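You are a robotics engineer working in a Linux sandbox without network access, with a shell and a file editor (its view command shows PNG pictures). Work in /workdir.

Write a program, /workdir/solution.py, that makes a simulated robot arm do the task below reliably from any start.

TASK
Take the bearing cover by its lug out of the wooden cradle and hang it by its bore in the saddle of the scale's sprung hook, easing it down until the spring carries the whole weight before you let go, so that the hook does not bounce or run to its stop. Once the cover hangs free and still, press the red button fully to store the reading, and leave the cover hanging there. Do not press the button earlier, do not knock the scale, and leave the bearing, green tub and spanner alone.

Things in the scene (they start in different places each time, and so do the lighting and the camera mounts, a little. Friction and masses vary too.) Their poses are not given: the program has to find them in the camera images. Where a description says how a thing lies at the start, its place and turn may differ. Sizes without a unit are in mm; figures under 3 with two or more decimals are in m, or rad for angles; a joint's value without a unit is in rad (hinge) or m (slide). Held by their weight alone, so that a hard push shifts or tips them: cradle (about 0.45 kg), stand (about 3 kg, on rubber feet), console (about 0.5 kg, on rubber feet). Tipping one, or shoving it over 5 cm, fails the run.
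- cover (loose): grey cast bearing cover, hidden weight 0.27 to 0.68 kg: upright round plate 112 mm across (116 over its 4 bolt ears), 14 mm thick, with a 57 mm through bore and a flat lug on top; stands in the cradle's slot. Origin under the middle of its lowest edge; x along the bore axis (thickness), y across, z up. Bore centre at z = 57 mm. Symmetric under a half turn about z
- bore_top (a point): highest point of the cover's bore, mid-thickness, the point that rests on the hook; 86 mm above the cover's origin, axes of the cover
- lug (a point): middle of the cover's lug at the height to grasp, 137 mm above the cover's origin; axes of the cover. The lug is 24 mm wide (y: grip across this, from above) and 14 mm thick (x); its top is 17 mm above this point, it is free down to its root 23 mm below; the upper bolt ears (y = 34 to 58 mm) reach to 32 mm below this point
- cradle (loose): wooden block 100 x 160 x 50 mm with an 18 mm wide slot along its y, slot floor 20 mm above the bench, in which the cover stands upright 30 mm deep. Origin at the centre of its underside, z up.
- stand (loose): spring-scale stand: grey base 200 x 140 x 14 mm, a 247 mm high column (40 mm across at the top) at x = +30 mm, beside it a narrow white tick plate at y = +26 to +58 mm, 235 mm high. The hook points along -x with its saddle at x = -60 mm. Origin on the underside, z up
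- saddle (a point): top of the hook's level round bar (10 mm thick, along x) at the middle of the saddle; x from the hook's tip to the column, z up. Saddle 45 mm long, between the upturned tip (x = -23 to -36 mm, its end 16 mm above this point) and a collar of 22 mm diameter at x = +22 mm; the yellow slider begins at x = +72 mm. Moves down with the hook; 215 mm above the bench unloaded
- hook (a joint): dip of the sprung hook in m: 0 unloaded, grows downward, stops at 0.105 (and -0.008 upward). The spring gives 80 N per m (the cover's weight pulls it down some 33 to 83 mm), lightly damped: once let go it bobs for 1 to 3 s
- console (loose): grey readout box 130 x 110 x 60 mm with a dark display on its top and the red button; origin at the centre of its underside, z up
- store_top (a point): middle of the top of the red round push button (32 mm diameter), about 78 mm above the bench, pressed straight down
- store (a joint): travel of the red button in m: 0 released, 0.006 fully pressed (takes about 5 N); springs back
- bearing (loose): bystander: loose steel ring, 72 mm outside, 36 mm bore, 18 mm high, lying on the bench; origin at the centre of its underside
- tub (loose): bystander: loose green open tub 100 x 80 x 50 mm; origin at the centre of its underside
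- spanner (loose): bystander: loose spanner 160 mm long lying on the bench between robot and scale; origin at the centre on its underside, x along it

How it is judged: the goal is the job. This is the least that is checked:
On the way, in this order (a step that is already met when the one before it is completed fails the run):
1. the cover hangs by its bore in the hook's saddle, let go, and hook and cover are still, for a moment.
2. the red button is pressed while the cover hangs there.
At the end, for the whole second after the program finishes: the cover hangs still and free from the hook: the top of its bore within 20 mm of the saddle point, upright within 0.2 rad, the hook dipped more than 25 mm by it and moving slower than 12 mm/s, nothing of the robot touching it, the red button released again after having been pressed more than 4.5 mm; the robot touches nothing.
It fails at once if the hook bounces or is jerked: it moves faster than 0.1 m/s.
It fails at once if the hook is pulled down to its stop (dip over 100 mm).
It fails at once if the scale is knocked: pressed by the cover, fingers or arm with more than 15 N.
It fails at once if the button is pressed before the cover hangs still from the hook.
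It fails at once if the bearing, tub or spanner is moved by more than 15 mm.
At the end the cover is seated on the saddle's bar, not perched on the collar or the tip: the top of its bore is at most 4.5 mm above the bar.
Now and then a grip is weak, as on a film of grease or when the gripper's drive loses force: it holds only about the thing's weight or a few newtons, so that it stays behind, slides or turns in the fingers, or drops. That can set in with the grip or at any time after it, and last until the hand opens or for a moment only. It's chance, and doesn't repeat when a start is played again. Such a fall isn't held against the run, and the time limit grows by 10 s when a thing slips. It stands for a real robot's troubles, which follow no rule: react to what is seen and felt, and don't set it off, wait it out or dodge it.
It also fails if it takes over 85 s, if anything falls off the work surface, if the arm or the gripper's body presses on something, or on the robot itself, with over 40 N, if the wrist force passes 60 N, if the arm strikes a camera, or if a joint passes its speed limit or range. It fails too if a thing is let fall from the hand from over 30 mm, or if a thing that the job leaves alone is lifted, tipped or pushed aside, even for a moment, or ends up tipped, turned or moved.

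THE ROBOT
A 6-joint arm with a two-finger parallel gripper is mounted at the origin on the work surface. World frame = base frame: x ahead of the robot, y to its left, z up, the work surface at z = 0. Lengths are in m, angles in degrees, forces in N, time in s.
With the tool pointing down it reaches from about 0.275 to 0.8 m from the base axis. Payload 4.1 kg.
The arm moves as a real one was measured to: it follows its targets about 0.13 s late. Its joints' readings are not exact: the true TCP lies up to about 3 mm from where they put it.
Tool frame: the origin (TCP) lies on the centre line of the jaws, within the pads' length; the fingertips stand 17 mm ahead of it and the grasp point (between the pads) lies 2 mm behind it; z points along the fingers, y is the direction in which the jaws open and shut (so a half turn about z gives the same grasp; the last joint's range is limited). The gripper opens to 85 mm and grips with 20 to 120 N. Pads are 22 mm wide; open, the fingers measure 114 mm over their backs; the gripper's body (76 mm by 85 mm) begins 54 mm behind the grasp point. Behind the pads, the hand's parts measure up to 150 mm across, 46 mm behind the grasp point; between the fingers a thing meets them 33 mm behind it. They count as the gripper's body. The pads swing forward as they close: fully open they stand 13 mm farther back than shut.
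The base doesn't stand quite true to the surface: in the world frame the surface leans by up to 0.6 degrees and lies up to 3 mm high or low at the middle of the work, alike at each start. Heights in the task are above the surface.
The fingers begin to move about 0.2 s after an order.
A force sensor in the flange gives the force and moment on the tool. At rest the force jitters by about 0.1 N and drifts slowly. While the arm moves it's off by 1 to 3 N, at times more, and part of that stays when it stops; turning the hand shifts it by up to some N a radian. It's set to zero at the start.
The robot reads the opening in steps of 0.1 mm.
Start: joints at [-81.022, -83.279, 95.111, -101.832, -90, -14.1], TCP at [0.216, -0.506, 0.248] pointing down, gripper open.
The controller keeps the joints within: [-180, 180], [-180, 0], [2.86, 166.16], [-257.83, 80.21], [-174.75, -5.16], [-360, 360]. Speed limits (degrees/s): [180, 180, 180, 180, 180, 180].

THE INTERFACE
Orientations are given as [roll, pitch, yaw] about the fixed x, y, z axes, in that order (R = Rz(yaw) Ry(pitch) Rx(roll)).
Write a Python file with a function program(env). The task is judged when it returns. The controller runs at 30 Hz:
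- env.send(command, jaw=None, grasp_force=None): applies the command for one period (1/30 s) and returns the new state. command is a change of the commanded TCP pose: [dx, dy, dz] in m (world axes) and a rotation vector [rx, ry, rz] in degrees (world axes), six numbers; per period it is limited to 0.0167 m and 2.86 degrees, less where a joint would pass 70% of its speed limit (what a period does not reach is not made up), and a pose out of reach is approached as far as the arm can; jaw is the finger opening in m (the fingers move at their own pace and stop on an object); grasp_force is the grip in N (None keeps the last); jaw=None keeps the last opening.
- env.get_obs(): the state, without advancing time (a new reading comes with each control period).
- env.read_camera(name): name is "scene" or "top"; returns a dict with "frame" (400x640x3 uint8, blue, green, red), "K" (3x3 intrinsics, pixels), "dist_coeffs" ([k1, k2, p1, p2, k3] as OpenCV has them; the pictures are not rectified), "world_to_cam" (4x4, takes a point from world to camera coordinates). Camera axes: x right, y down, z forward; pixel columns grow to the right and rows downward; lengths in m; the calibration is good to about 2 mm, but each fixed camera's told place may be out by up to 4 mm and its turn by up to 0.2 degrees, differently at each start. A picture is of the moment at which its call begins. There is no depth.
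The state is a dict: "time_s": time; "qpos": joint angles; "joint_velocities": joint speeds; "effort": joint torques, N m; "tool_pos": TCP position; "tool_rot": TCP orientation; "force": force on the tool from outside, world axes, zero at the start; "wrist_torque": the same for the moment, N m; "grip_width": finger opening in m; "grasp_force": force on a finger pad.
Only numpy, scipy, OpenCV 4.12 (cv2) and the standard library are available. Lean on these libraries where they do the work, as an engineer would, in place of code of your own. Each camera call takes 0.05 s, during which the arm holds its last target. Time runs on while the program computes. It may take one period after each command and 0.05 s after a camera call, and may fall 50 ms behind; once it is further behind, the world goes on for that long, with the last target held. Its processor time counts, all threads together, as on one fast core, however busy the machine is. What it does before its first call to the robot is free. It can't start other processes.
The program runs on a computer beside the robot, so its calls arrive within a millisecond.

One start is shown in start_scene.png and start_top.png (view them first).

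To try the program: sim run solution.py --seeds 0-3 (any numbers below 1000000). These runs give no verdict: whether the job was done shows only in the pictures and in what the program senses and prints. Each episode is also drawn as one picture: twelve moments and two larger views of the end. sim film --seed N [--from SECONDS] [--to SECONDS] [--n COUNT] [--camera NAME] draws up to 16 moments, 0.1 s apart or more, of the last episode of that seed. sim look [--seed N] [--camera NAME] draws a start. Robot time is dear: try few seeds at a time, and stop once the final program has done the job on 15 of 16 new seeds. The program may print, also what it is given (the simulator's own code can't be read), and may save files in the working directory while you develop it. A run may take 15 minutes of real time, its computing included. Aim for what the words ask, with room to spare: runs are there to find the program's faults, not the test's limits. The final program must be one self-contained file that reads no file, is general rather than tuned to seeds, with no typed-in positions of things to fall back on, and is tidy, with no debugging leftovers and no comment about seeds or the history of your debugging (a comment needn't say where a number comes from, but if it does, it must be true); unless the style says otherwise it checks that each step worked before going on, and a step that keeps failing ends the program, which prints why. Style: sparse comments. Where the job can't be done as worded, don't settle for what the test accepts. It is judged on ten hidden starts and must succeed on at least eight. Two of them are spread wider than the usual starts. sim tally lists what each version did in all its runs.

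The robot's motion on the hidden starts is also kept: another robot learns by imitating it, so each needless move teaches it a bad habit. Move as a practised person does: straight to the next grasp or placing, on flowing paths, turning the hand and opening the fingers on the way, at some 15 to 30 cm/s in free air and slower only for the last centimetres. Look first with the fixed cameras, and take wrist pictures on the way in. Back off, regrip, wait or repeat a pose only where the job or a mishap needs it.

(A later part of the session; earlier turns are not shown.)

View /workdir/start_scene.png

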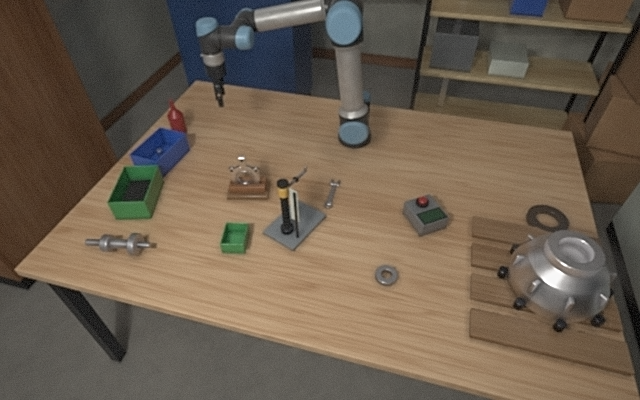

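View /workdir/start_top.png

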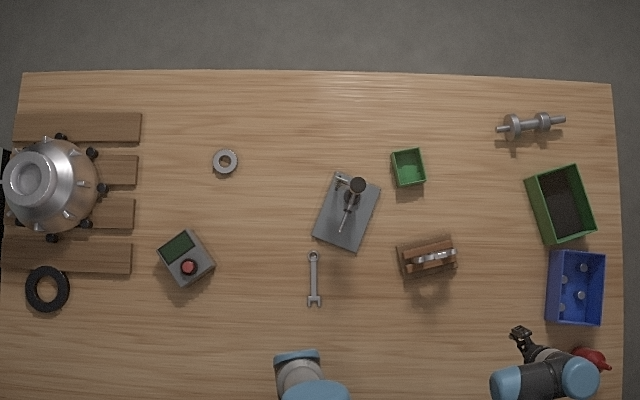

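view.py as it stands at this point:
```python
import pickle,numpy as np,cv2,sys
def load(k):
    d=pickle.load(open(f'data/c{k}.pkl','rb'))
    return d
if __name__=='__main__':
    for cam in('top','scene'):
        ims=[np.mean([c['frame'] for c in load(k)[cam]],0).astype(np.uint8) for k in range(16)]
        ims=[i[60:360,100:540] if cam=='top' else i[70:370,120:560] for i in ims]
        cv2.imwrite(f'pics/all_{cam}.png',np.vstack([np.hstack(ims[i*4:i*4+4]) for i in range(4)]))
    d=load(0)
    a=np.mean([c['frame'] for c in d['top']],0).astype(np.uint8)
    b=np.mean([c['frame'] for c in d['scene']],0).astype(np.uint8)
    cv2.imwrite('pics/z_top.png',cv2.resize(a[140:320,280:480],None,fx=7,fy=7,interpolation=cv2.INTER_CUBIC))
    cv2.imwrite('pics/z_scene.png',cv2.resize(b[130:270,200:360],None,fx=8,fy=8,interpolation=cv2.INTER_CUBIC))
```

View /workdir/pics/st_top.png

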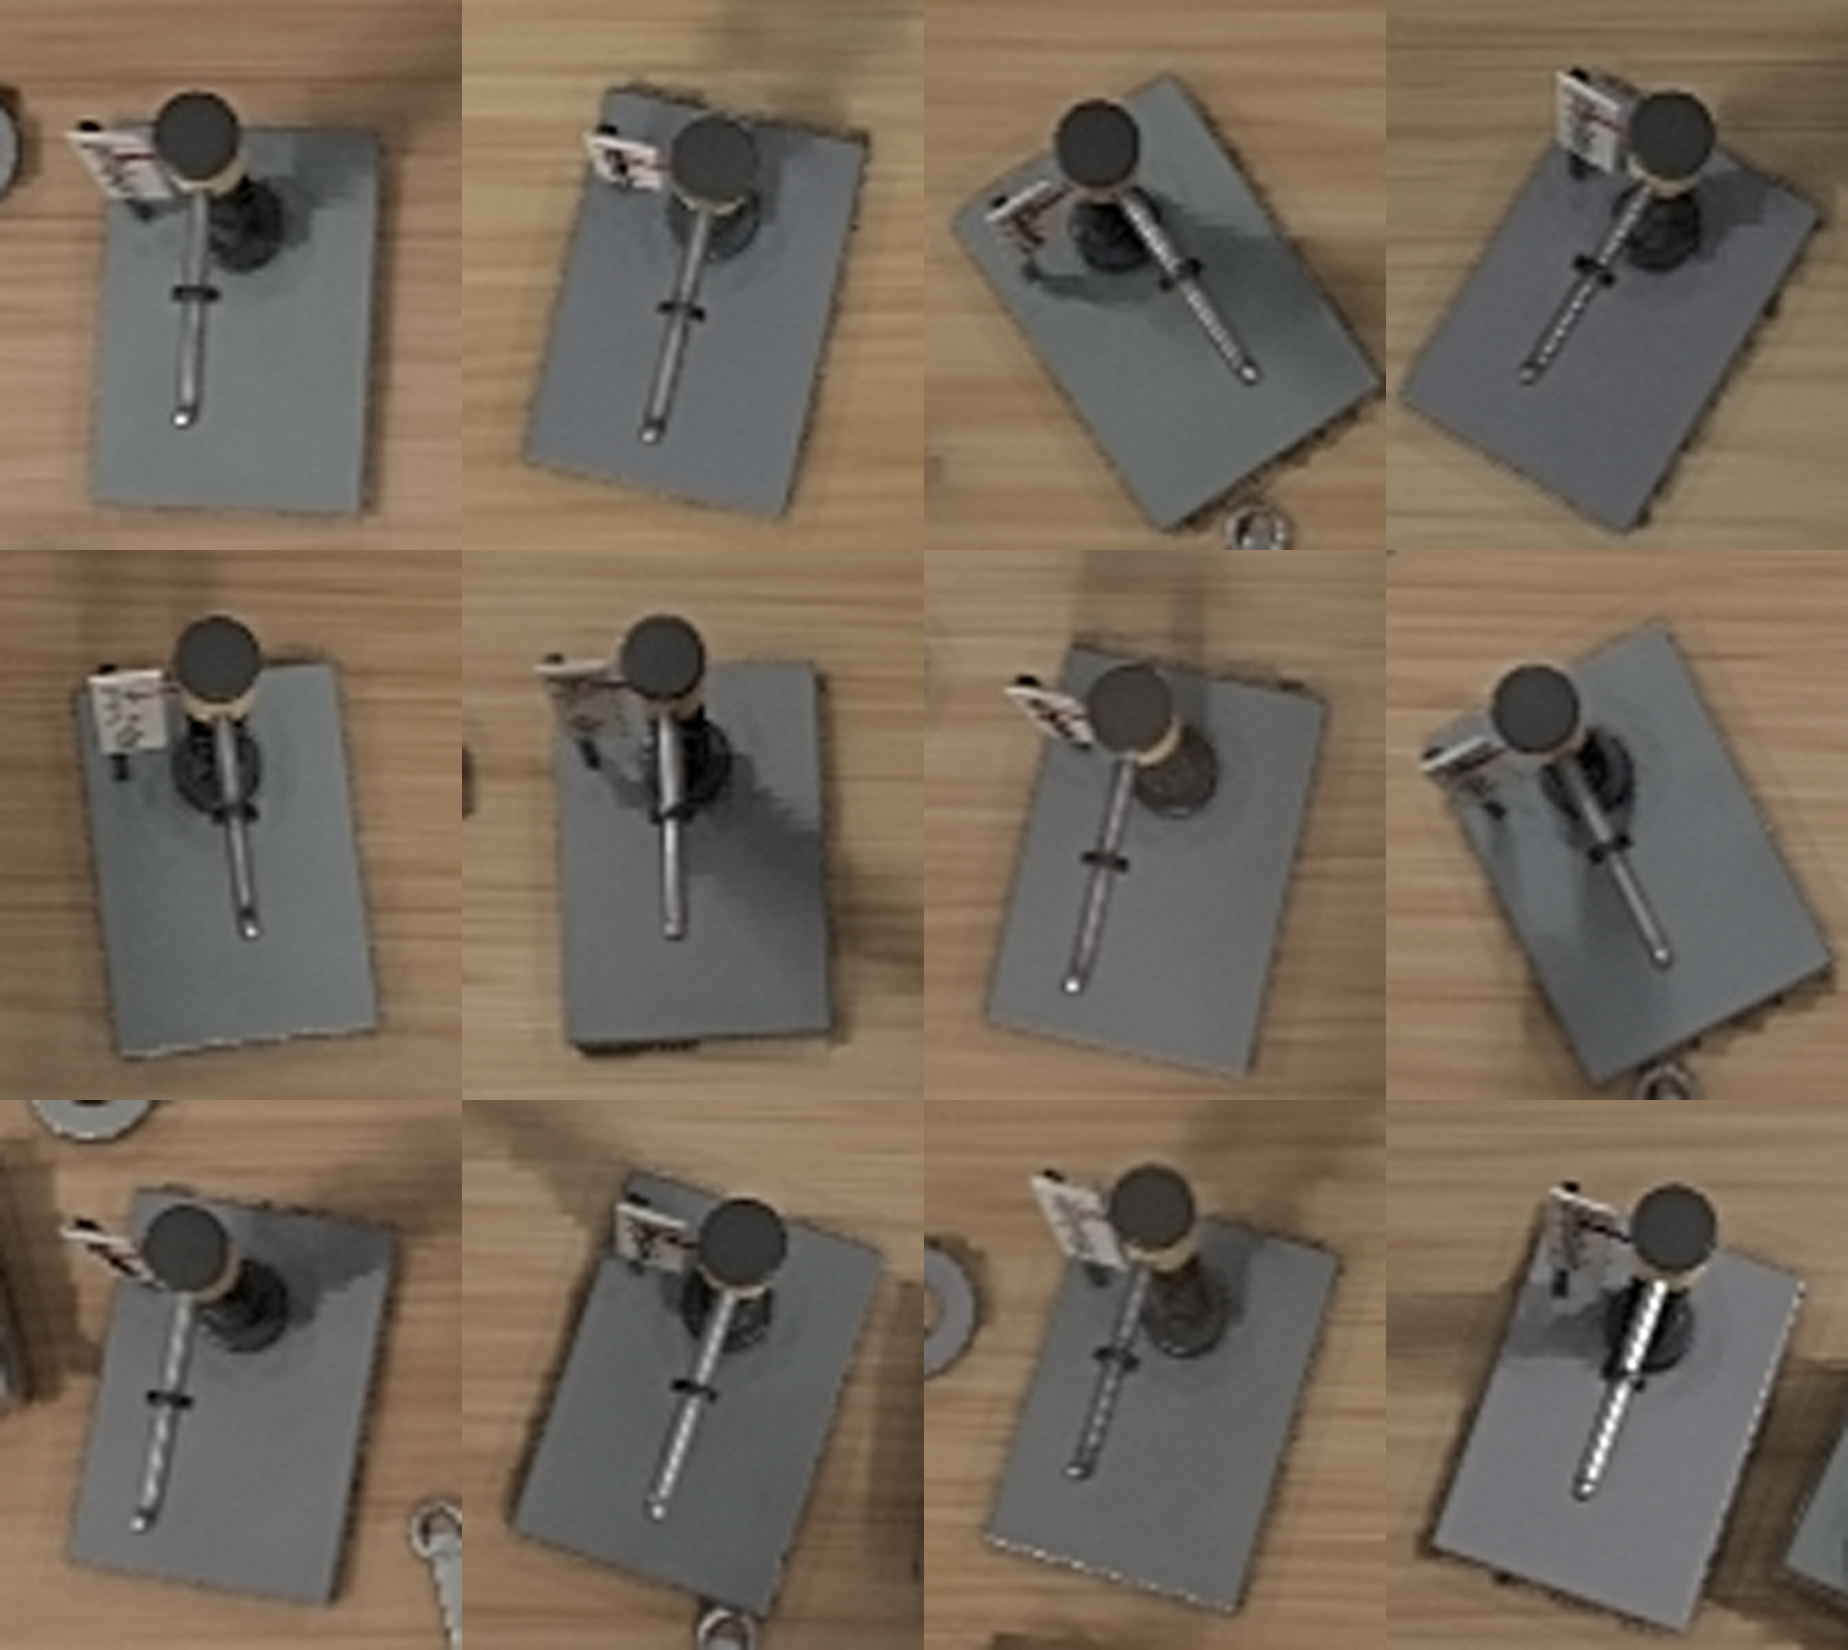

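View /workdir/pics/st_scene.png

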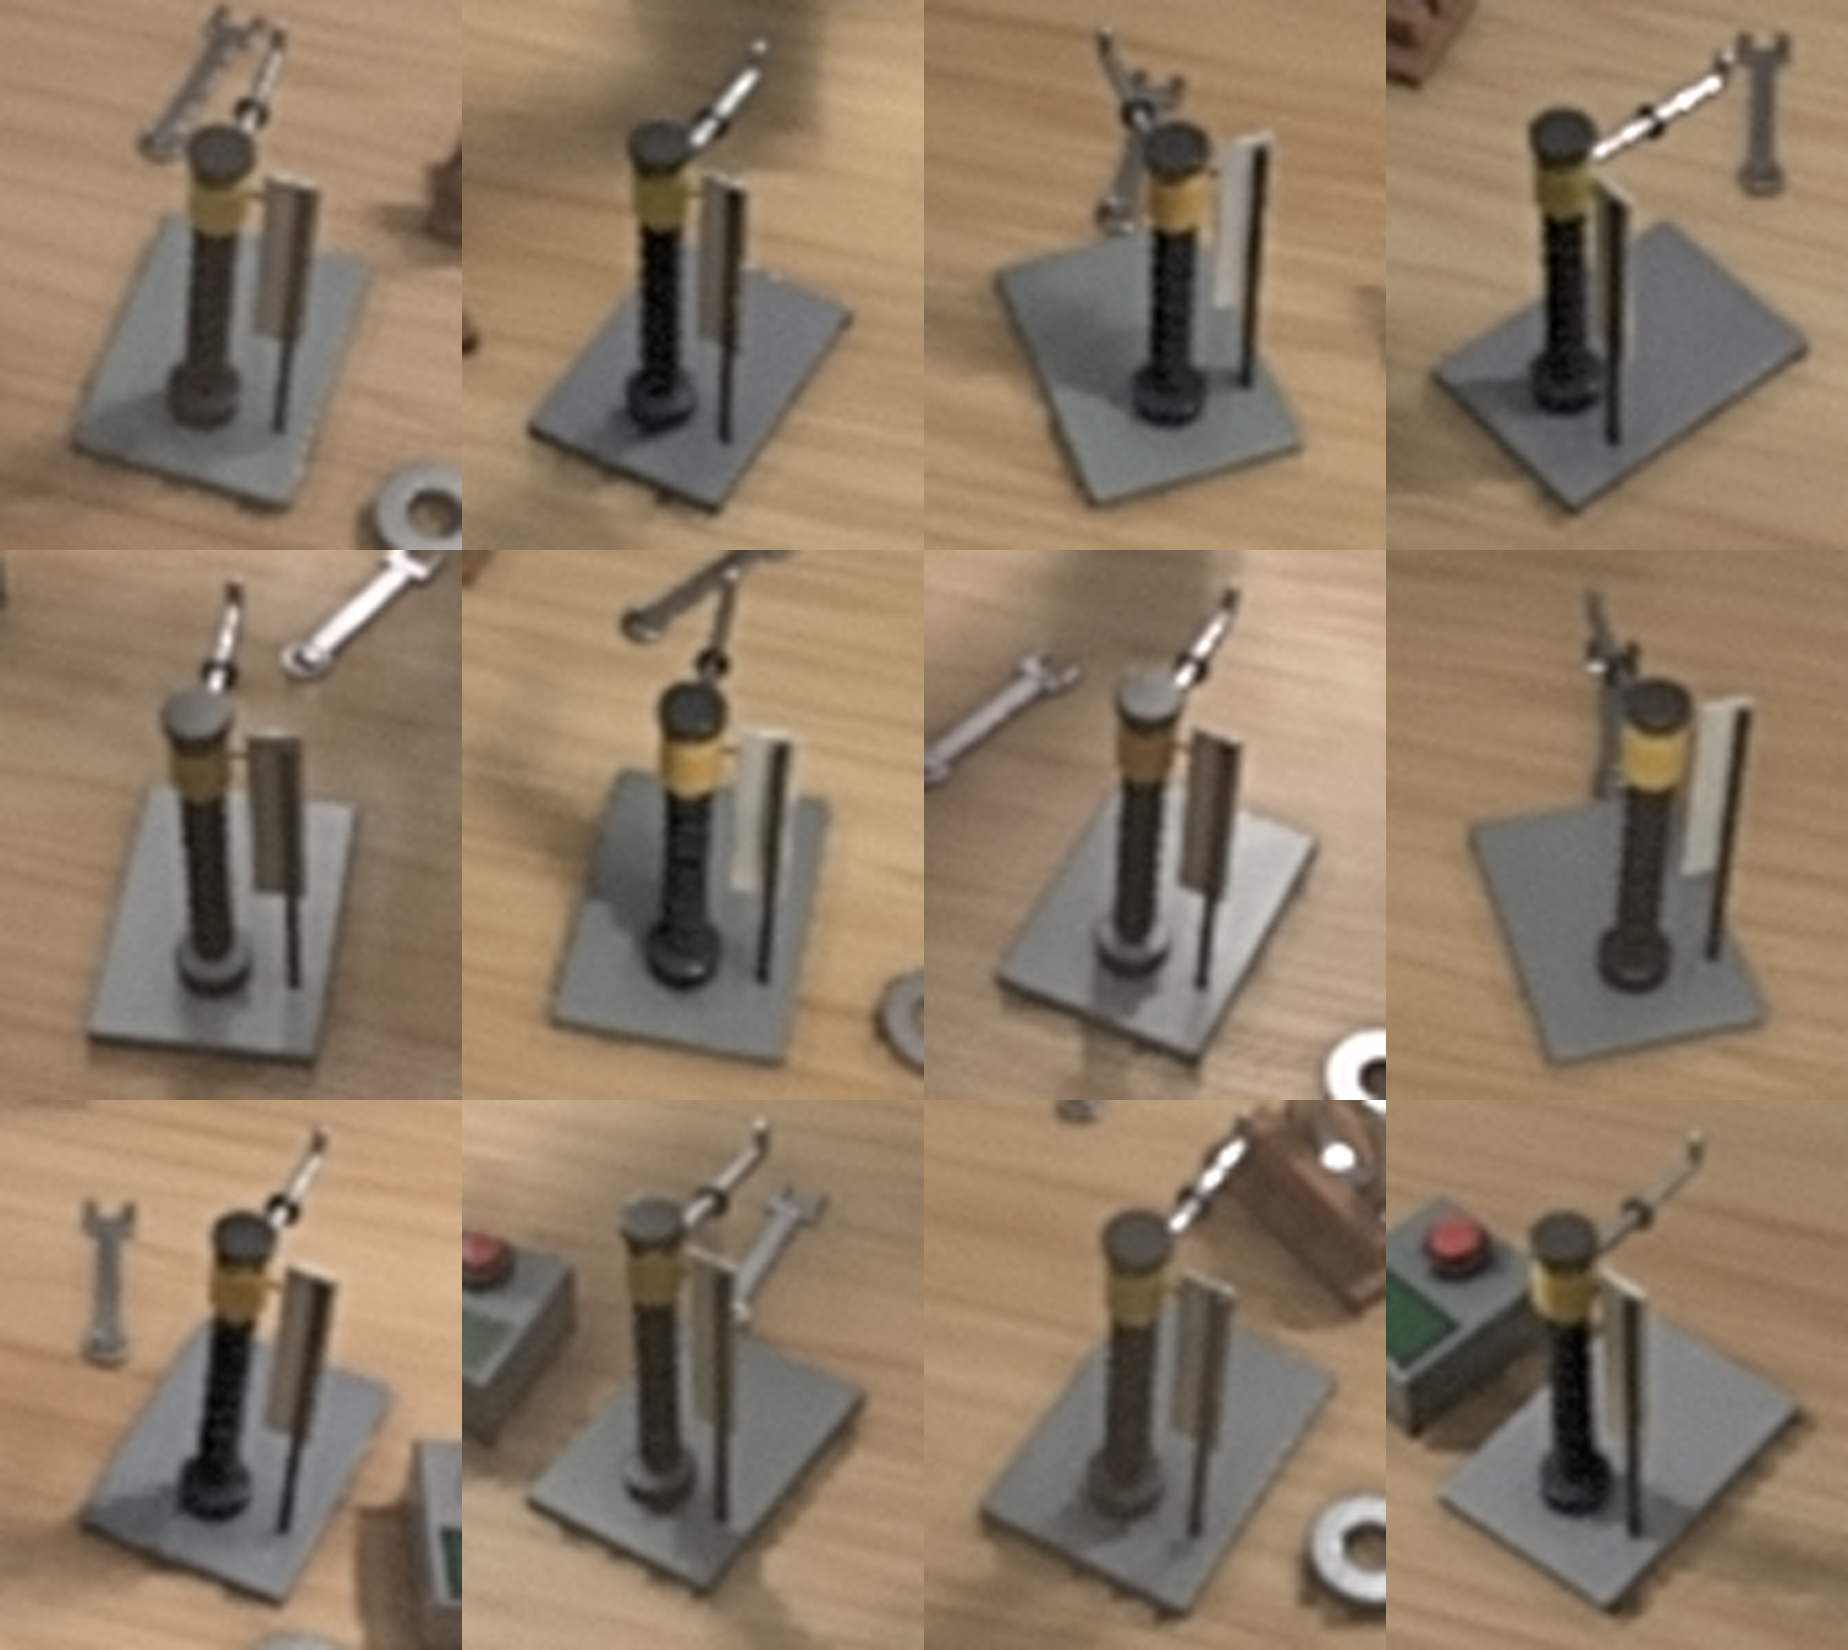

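```bash
cd /workdir; cat > v4.py <<'E'
from view import *
t=[]
for k in (0,3,4,6,9,13,14,15):
    im=np.mean([c['frame'] for c in load(k)['top'][:2]],0).astype(np.float32)[40:380,80:560]
    l=np.log(im+6); b,g,r=l[...,0],l[...,1],l[...,2]
    w=r-b; w0=np.median(w); red=r-g; r0=np.median(red)
    print(k,w0,r0)
    grey=np.clip(1-w/w0,0,1.3)/1.3
    brown=np.clip((red-r0*w/w0)*5+.3,0,1)
    t.append(np.hstack([grey,brown])*255)
cv2.imwrite('pics/maps.png',np.vstack([np.hstack(t[i*2:i*2+2]) for i in range(4)]).astype(np.uint8))
E
python3 v4.py
```

View /workdir/pics/maps.png

```text
0 0.41644192 0.19200659
3 0.3629055 0.13284826
4 0.42789888 0.17988539
6 0.39877605 0.17001963
9 0.40546513 0.17123556
13 0.4001603 0.15711021
14 0.38067818 0.15115738
15 0.382092 0.14797401
```

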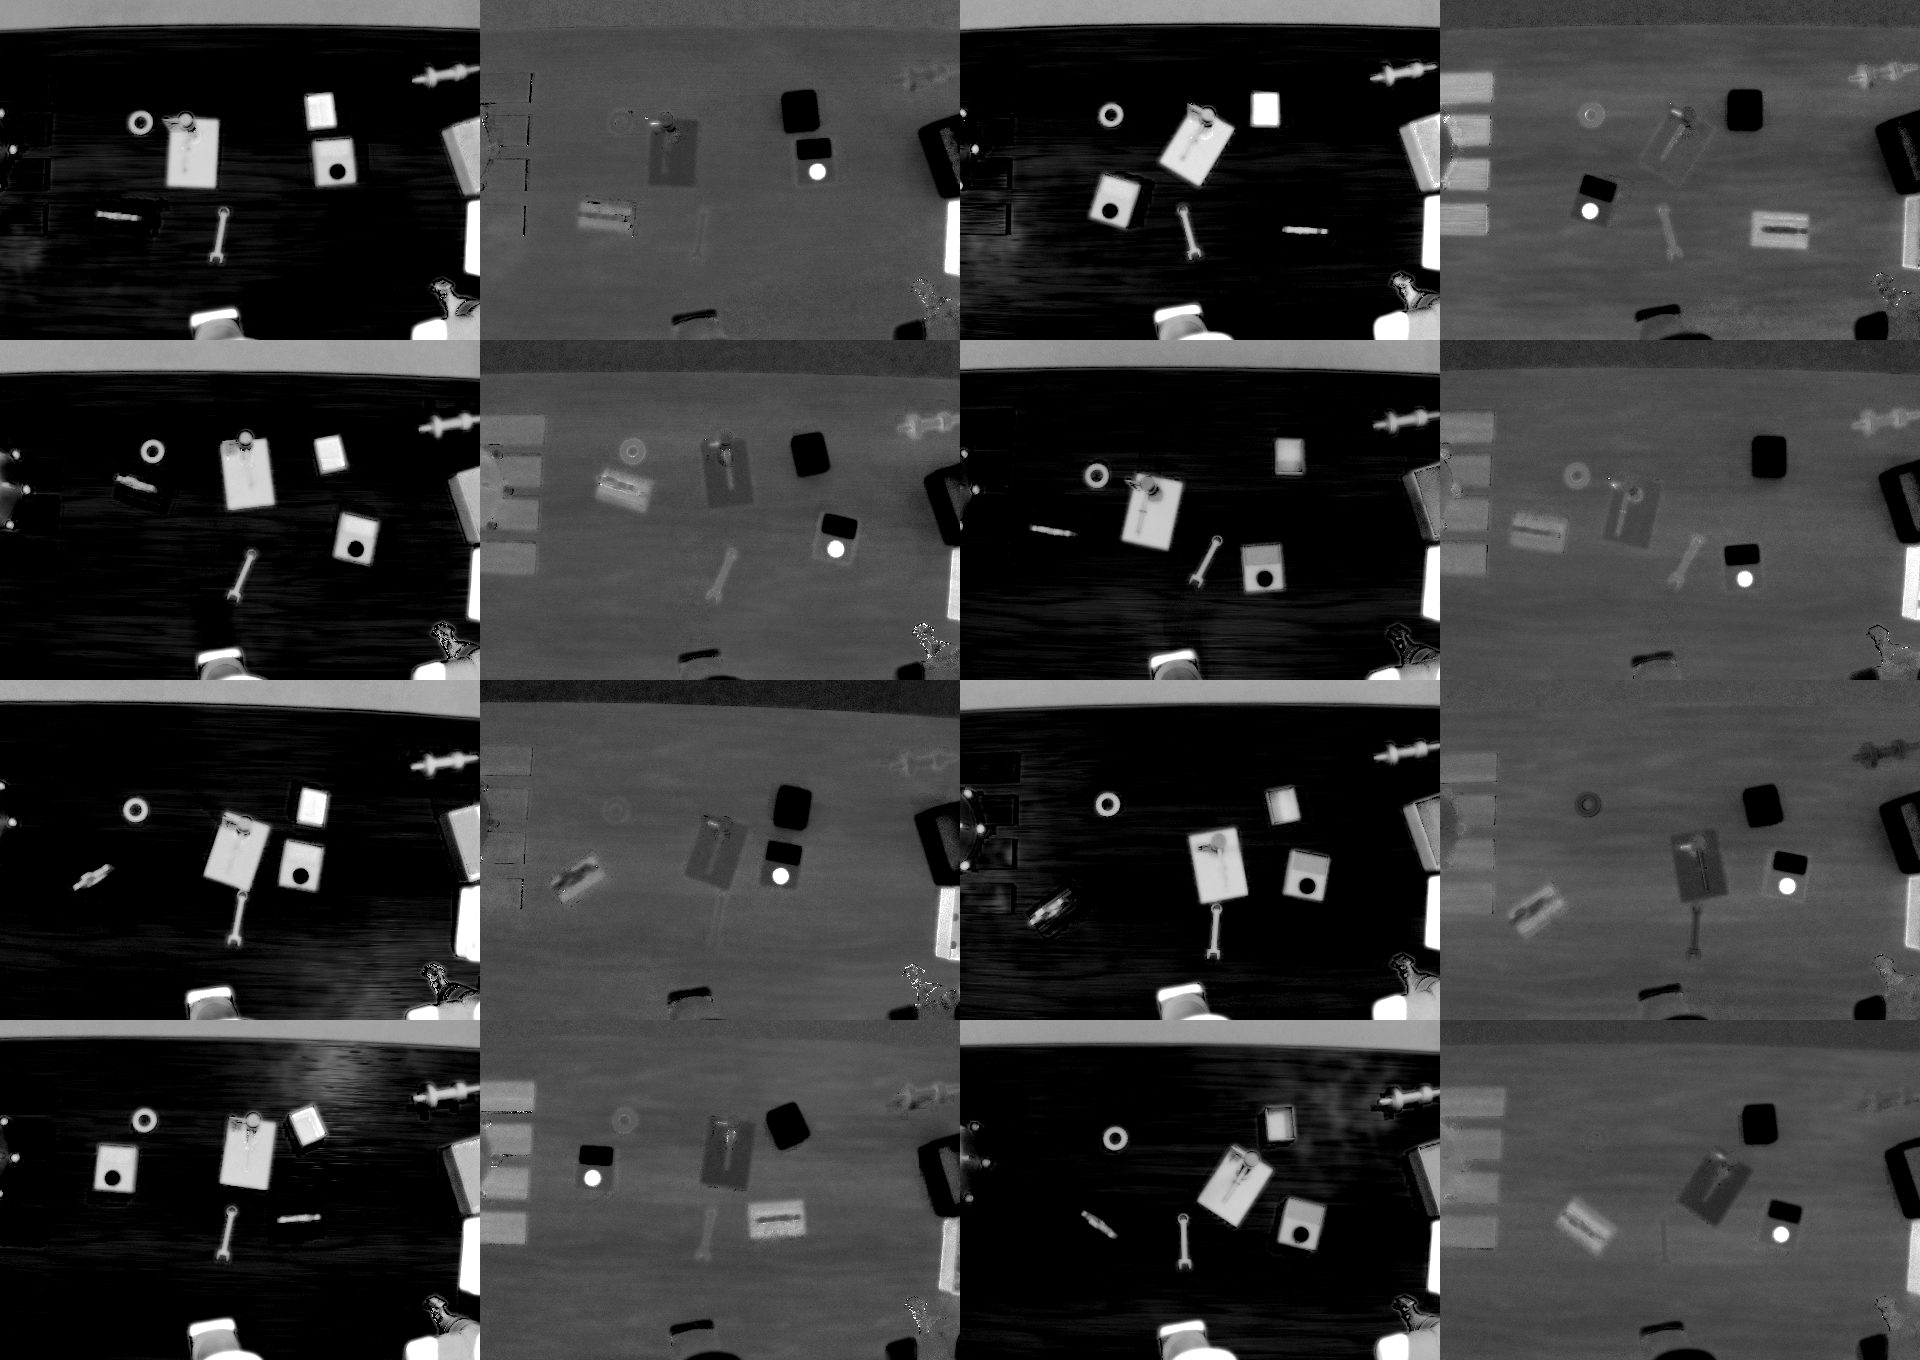

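```bash
cd /workdir; cat > vis.py <<'E'
import cv2
import numpy as np
from scipy.ndimage import map_coordinates
from scipy.optimize import least_squares, minimize
from scipy.spatial.transform import Rotation

class Failure(Exception):
    pass

def rot_z(a):
    c, s = np.cos(a), np.sin(a)
    return np.array([[c, -s, 0], [s, c, 0], [0, 0, 1]])

def placed(points, pose):
    return np.asarray(points) @ rot_z(pose[2]).T + [pose[0], pose[1], 0]

def sample(image, px):
    return map_coordinates(image, [px[..., 1], px[..., 0]], order=1, mode="nearest")

class View:
    def __init__(self, shots):
        shot = shots[0]
        self.K, self.dist = np.array(shot["K"]), np.array(shot["dist_coeffs"])
        T = np.array(shot["world_to_cam"])
        self.R, self.t = T[:3, :3], T[:3, 3]
        self.eye = -self.R.T @ self.t
        self.bgr = np.mean([s["frame"] for s in shots], axis=0, dtype=np.float32)
        b, g, r = cv2.split(cv2.log(self.bgr + 6))
        warm, red = r - b, r - g
        wood_warm, wood_red = (np.median(m[100:340:4, 160:480:4]) for m in (warm, red))
        self.grey = 1 - warm / wood_warm
        self.red = red - wood_red * warm / wood_warm
        self.light = self.bgr.mean(axis=2)

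    def project(self, points):
        p = np.asarray(points, float) @ self.R.T + self.t
        n = p[..., :2] / p[..., 2:]
        r2 = (n ** 2).sum(-1, keepdims=True)
        k1, k2, p1, p2, k3 = self.dist
        n = n * (1 + r2 * (k1 + r2 * (k2 + r2 * k3)))
        return n * self.K[[0, 1], [0, 1]] + self.K[:2, 2]

    def on_plane(self, px, z):
        n = cv2.undistortPoints(np.array(px, float).reshape(-1, 1, 2), self.K, self.dist)[:, 0]
        ray = np.c_[n, np.ones(len(n))] @ self.R
        return (self.eye + ray * (z - self.eye[2]) / ray[:, 2:]).reshape(np.shape(px)[:-1] + (3,))

CELL = 0.005
GRID = np.stack(np.meshgrid(np.arange(0.1, 0.95, CELL), np.arange(-0.75, 0.75, CELL), indexing="ij"), -1)
REACH = np.abs(np.linalg.norm(GRID, axis=-1) - 0.55) < 0.3

def plan(view, image, z):
    px = view.project(np.dstack([GRID, np.full(GRID.shape[:2], z)])).astype(np.float32)
    return cv2.remap(image, px, None, cv2.INTER_LINEAR)

def box_kernel(yaw, inner, outer):
    """Mean over a rectangle minus the mean over the border round it."""
    a = np.arange(-30, 31) * CELL
    x, y = np.meshgrid(a, a, indexing="ij")
    u, v = np.abs(x * np.cos(yaw) + y * np.sin(yaw)), np.abs(y * np.cos(yaw) - x * np.sin(yaw))
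    core, whole = (np.clip(np.minimum(s[0] / 2 - u, s[1] / 2 - v) / CELL + 0.5, 0, 1) for s in (inner, outer))
    return (core / core.sum() - (whole - core) / (whole - core).sum()).astype(np.float32)

def best_match(score_at):
    best = (-np.inf,)
    for yaw in np.radians(np.arange(-90, 90, 10)):
        score = np.where(REACH, score_at(yaw), -np.inf)
        i = np.unravel_index(score.argmax(), score.shape)
        best = max(best, (score[i], *GRID[i], yaw))
    return best[0], np.array(best[1:])

def cover_rim():
    y = np.linspace(-0.056, 0.056, 57)
    plate = 0.057 + np.sqrt(np.maximum(0.056 ** 2 - y ** 2, 0))
    ear = np.where(np.abs(np.abs(y) - 0.046) < 0.012, 0.093 + np.sqrt(np.maximum(0.012 ** 2 - (np.abs(y) - 0.046) ** 2, 0)), 0)
    z = np.where(np.abs(y) < 0.0121, 0.154, np.maximum(plate, ear))
    return np.array([[x, a, b + 0.020] for x in (-0.005, 0, 0.005) for a, b in zip(y, z)])

RIM = cover_rim()

def find_cover(top):
    brown = plan(top, np.clip(top.red / 0.06, -1, 1), 0.03)
    strip = plan(top, np.clip(top.grey, 0, 0.6) / 0.6, 0.12)
    s1, cradle = best_match(lambda a: cv2.filter2D(brown, -1, box_kernel(a, (0.1, 0.16), (0.15, 0.21))) *
        cv2.dilate(cv2.filter2D(strip, -1, box_kernel(a, (0.016, 0.11), (0.07, 0.15))).clip(0), np.ones((7,7))))
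    grey = cv2.GaussianBlur(np.clip(top.grey, 0, 0.7), (0, 0), 0.8)
    cost = lambda p: -sample(grey, top.project(placed(RIM, p))).mean()
    fit = minimize(cost, cradle, method="Nelder-Mead", options=dict(initial_simplex=cradle + np.vstack([np.zeros(3), np.diag([0.008, 0.008, 0.1])]), xatol=2e-4, fatol=1e-3))
    return fit.x, cradle, s1, -fit.fun

def find_stand(top):
    grey = plan(top, np.clip(top.grey, 0, 0.8) * (np.abs(top.red) < 0.12), 0.014)
    s, pose = best_match(lambda a: cv2.filter2D(grey, -1, box_kernel(a, (0.2, 0.14), (0.24, 0.18))))
    return pose, s

def find_button(view, z=0.078):
    red = plan(view, np.clip(view.red / 0.4, 0, 1), z)
    grey = plan(view, np.clip(view.grey, 0, 1), z)
    score = cv2.filter2D(red, -1, box_kernel(0, (0.03, 0.03), (0.07, 0.07))) * cv2.blur(grey, (15, 15)) * REACH
    i = np.unravel_index(score.argmax(), score.shape)
    return GRID[i], score[i]
E
cat > t1.py <<'E'
from view import *
from vis import *
import time
T=[]
for k in range(16):
    d=load(k); t=time.process_time(); top=View(d['top'][:2]); 
    c,cr,s1,s2=find_cover(top); t1=time.process_time(); st,s=find_stand(top); b,sb=find_button(top)
    print(k,c.round(4),(c-cr).round(3),round(s1,2),round(s2,2),'|',st.round(3),round(s,2),'|',b.round(3),round(sb,2),round(t1-t,3),round(time.process_time()-t1,3))
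    u=top.project([c[0],c[1],.08]).astype(int); o=u-[42,38]
    im=cv2.resize(top.bgr[o[1]:o[1]+76,o[0]:o[0]+84].astype(np.uint8),None,fx=5,fy=5,interpolation=cv2.INTER_CUBIC)
    for p in (top.project(placed(RIM,c))-o+.5)*5: cv2.circle(im,tuple(p.astype(int)),1,(0,0,255),-1)
    T.append(im)
cv2.imwrite('pics/t.png',np.vstack([np.hstack(T[i*4:i*4+4]) for i in range(4)]))
E
python3 t1.py
```

View /workdir/pics/t.png

```text
0 [ 0.4373  0.2807 -0.103 ] [ 0.002 -0.009  0.072] 0.21 0.6 | [0.62  0.095 0.   ] 0.6 | [ 0.555 -0.3  ] 0.46 0.121 0.054
1 [ 0.5335 -0.2288  0.7841] [-0.006  0.006 -0.089] 0.47 0.6 | [ 0.5    0.    -0.175] 0.64 | [0.36  0.325] 0.52 0.102 0.052
2 [ 0.5594  0.2851 -0.4164] [-0.001  0.    -0.067] 0.42 0.61 | [0.615 0.04  0.524] 0.59 | [ 0.555 -0.245] 0.51 0.1 0.05
3 [ 0.3829 -0.3033 -0.0765] [ 0.003  0.007 -0.077] 0.47 0.62 | [ 0.63  -0.025 -0.524] 0.63 | [0.445 0.21 ] 0.49 0.098 0.05
4 [ 0.6248  0.2639 -0.2931] [-0.     0.004  0.056] 0.47 0.63 | [ 0.675 -0.035  0.175] 0.61 | [ 0.46  -0.335] 0.46 0.099 0.051
5 [ 0.3885 -0.2393 -0.1142] [-0.002 -0.004  0.06 ] 0.47 0.62 | [0.68 0.06 0.  ] 0.59 | [0.49 0.31] 0.45 0.095 0.05
6 [ 0.4988  0.3529 -0.1352] [-0.001 -0.007  0.039] 0.29 0.59 | [ 0.565  0.095 -0.175] 0.64 | [ 0.38  -0.215] 0.31 0.097 0.051
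7 [ 0.5184 -0.312  -0.3893] [-0.002 -0.002 -0.04 ] 0.49 0.66 | [0.535 0.1   0.524] 0.61 | [0.35  0.365] 0.5 0.097 0.05
8 [ 0.5817 -0.3051 -0.1779] [ 0.002 -0.    -0.003] 0.23 0.58 | [ 0.535  0.155 -0.175] 0.65 | [0.555 0.325] 0.37 0.098 0.051
9 [ 0.44  -0.725  0.   ] [0. 0. 0.] 0.15 0.7 | [ 0.56  -0.035 -0.349] 0.64 | [ 0.495 -0.21 ] 0.49 0.096 0.051
10 [ 0.4728  0.1616 -0.6744] [0.003 0.002 0.024] 0.48 0.61 | [ 0.695  0.095 -0.349] 0.59 | [ 0.405 -0.325] 0.3 0.098 0.05
11 [ 0.5298  0.2656 -0.502 ] [-0.005  0.001  0.022] 0.35 0.63 | [ 0.66  -0.065 -0.349] 0.64 | [ 0.585 -0.205] 0.47 0.096 0.05
12 [ 0.3671 -0.1997 -0.2827] [ 0.002 -0.005  0.066] 0.24 0.61 | [0.64  0.06  0.175] 0.6 | [0.325 0.3  ] 0.47 0.095 0.05
13 [ 0.4281 -0.2962 -0.1912] [-0.017  0.009 -0.017] 0.22 0.61 | [ 0.515 -0.075  0.175] 0.66 | [ 0.455 -0.315] 0.4 0.1 0.051
14 [ 0.4614 -0.1895  0.0932] [ 0.001  0.006 -0.081] 0.53 0.62 | [ 0.65  -0.055 -0.175] 0.61 | [0.56  0.315] 0.5 0.099 0.05
15 [ 0.4452  0.2547 -0.6039] [ 0.   -0.   -0.08] 0.41 0.58 | [ 0.565 -0.11  -0.524] 0.61 | [ 0.43 -0.29] 0.33 0.095 0.05
```

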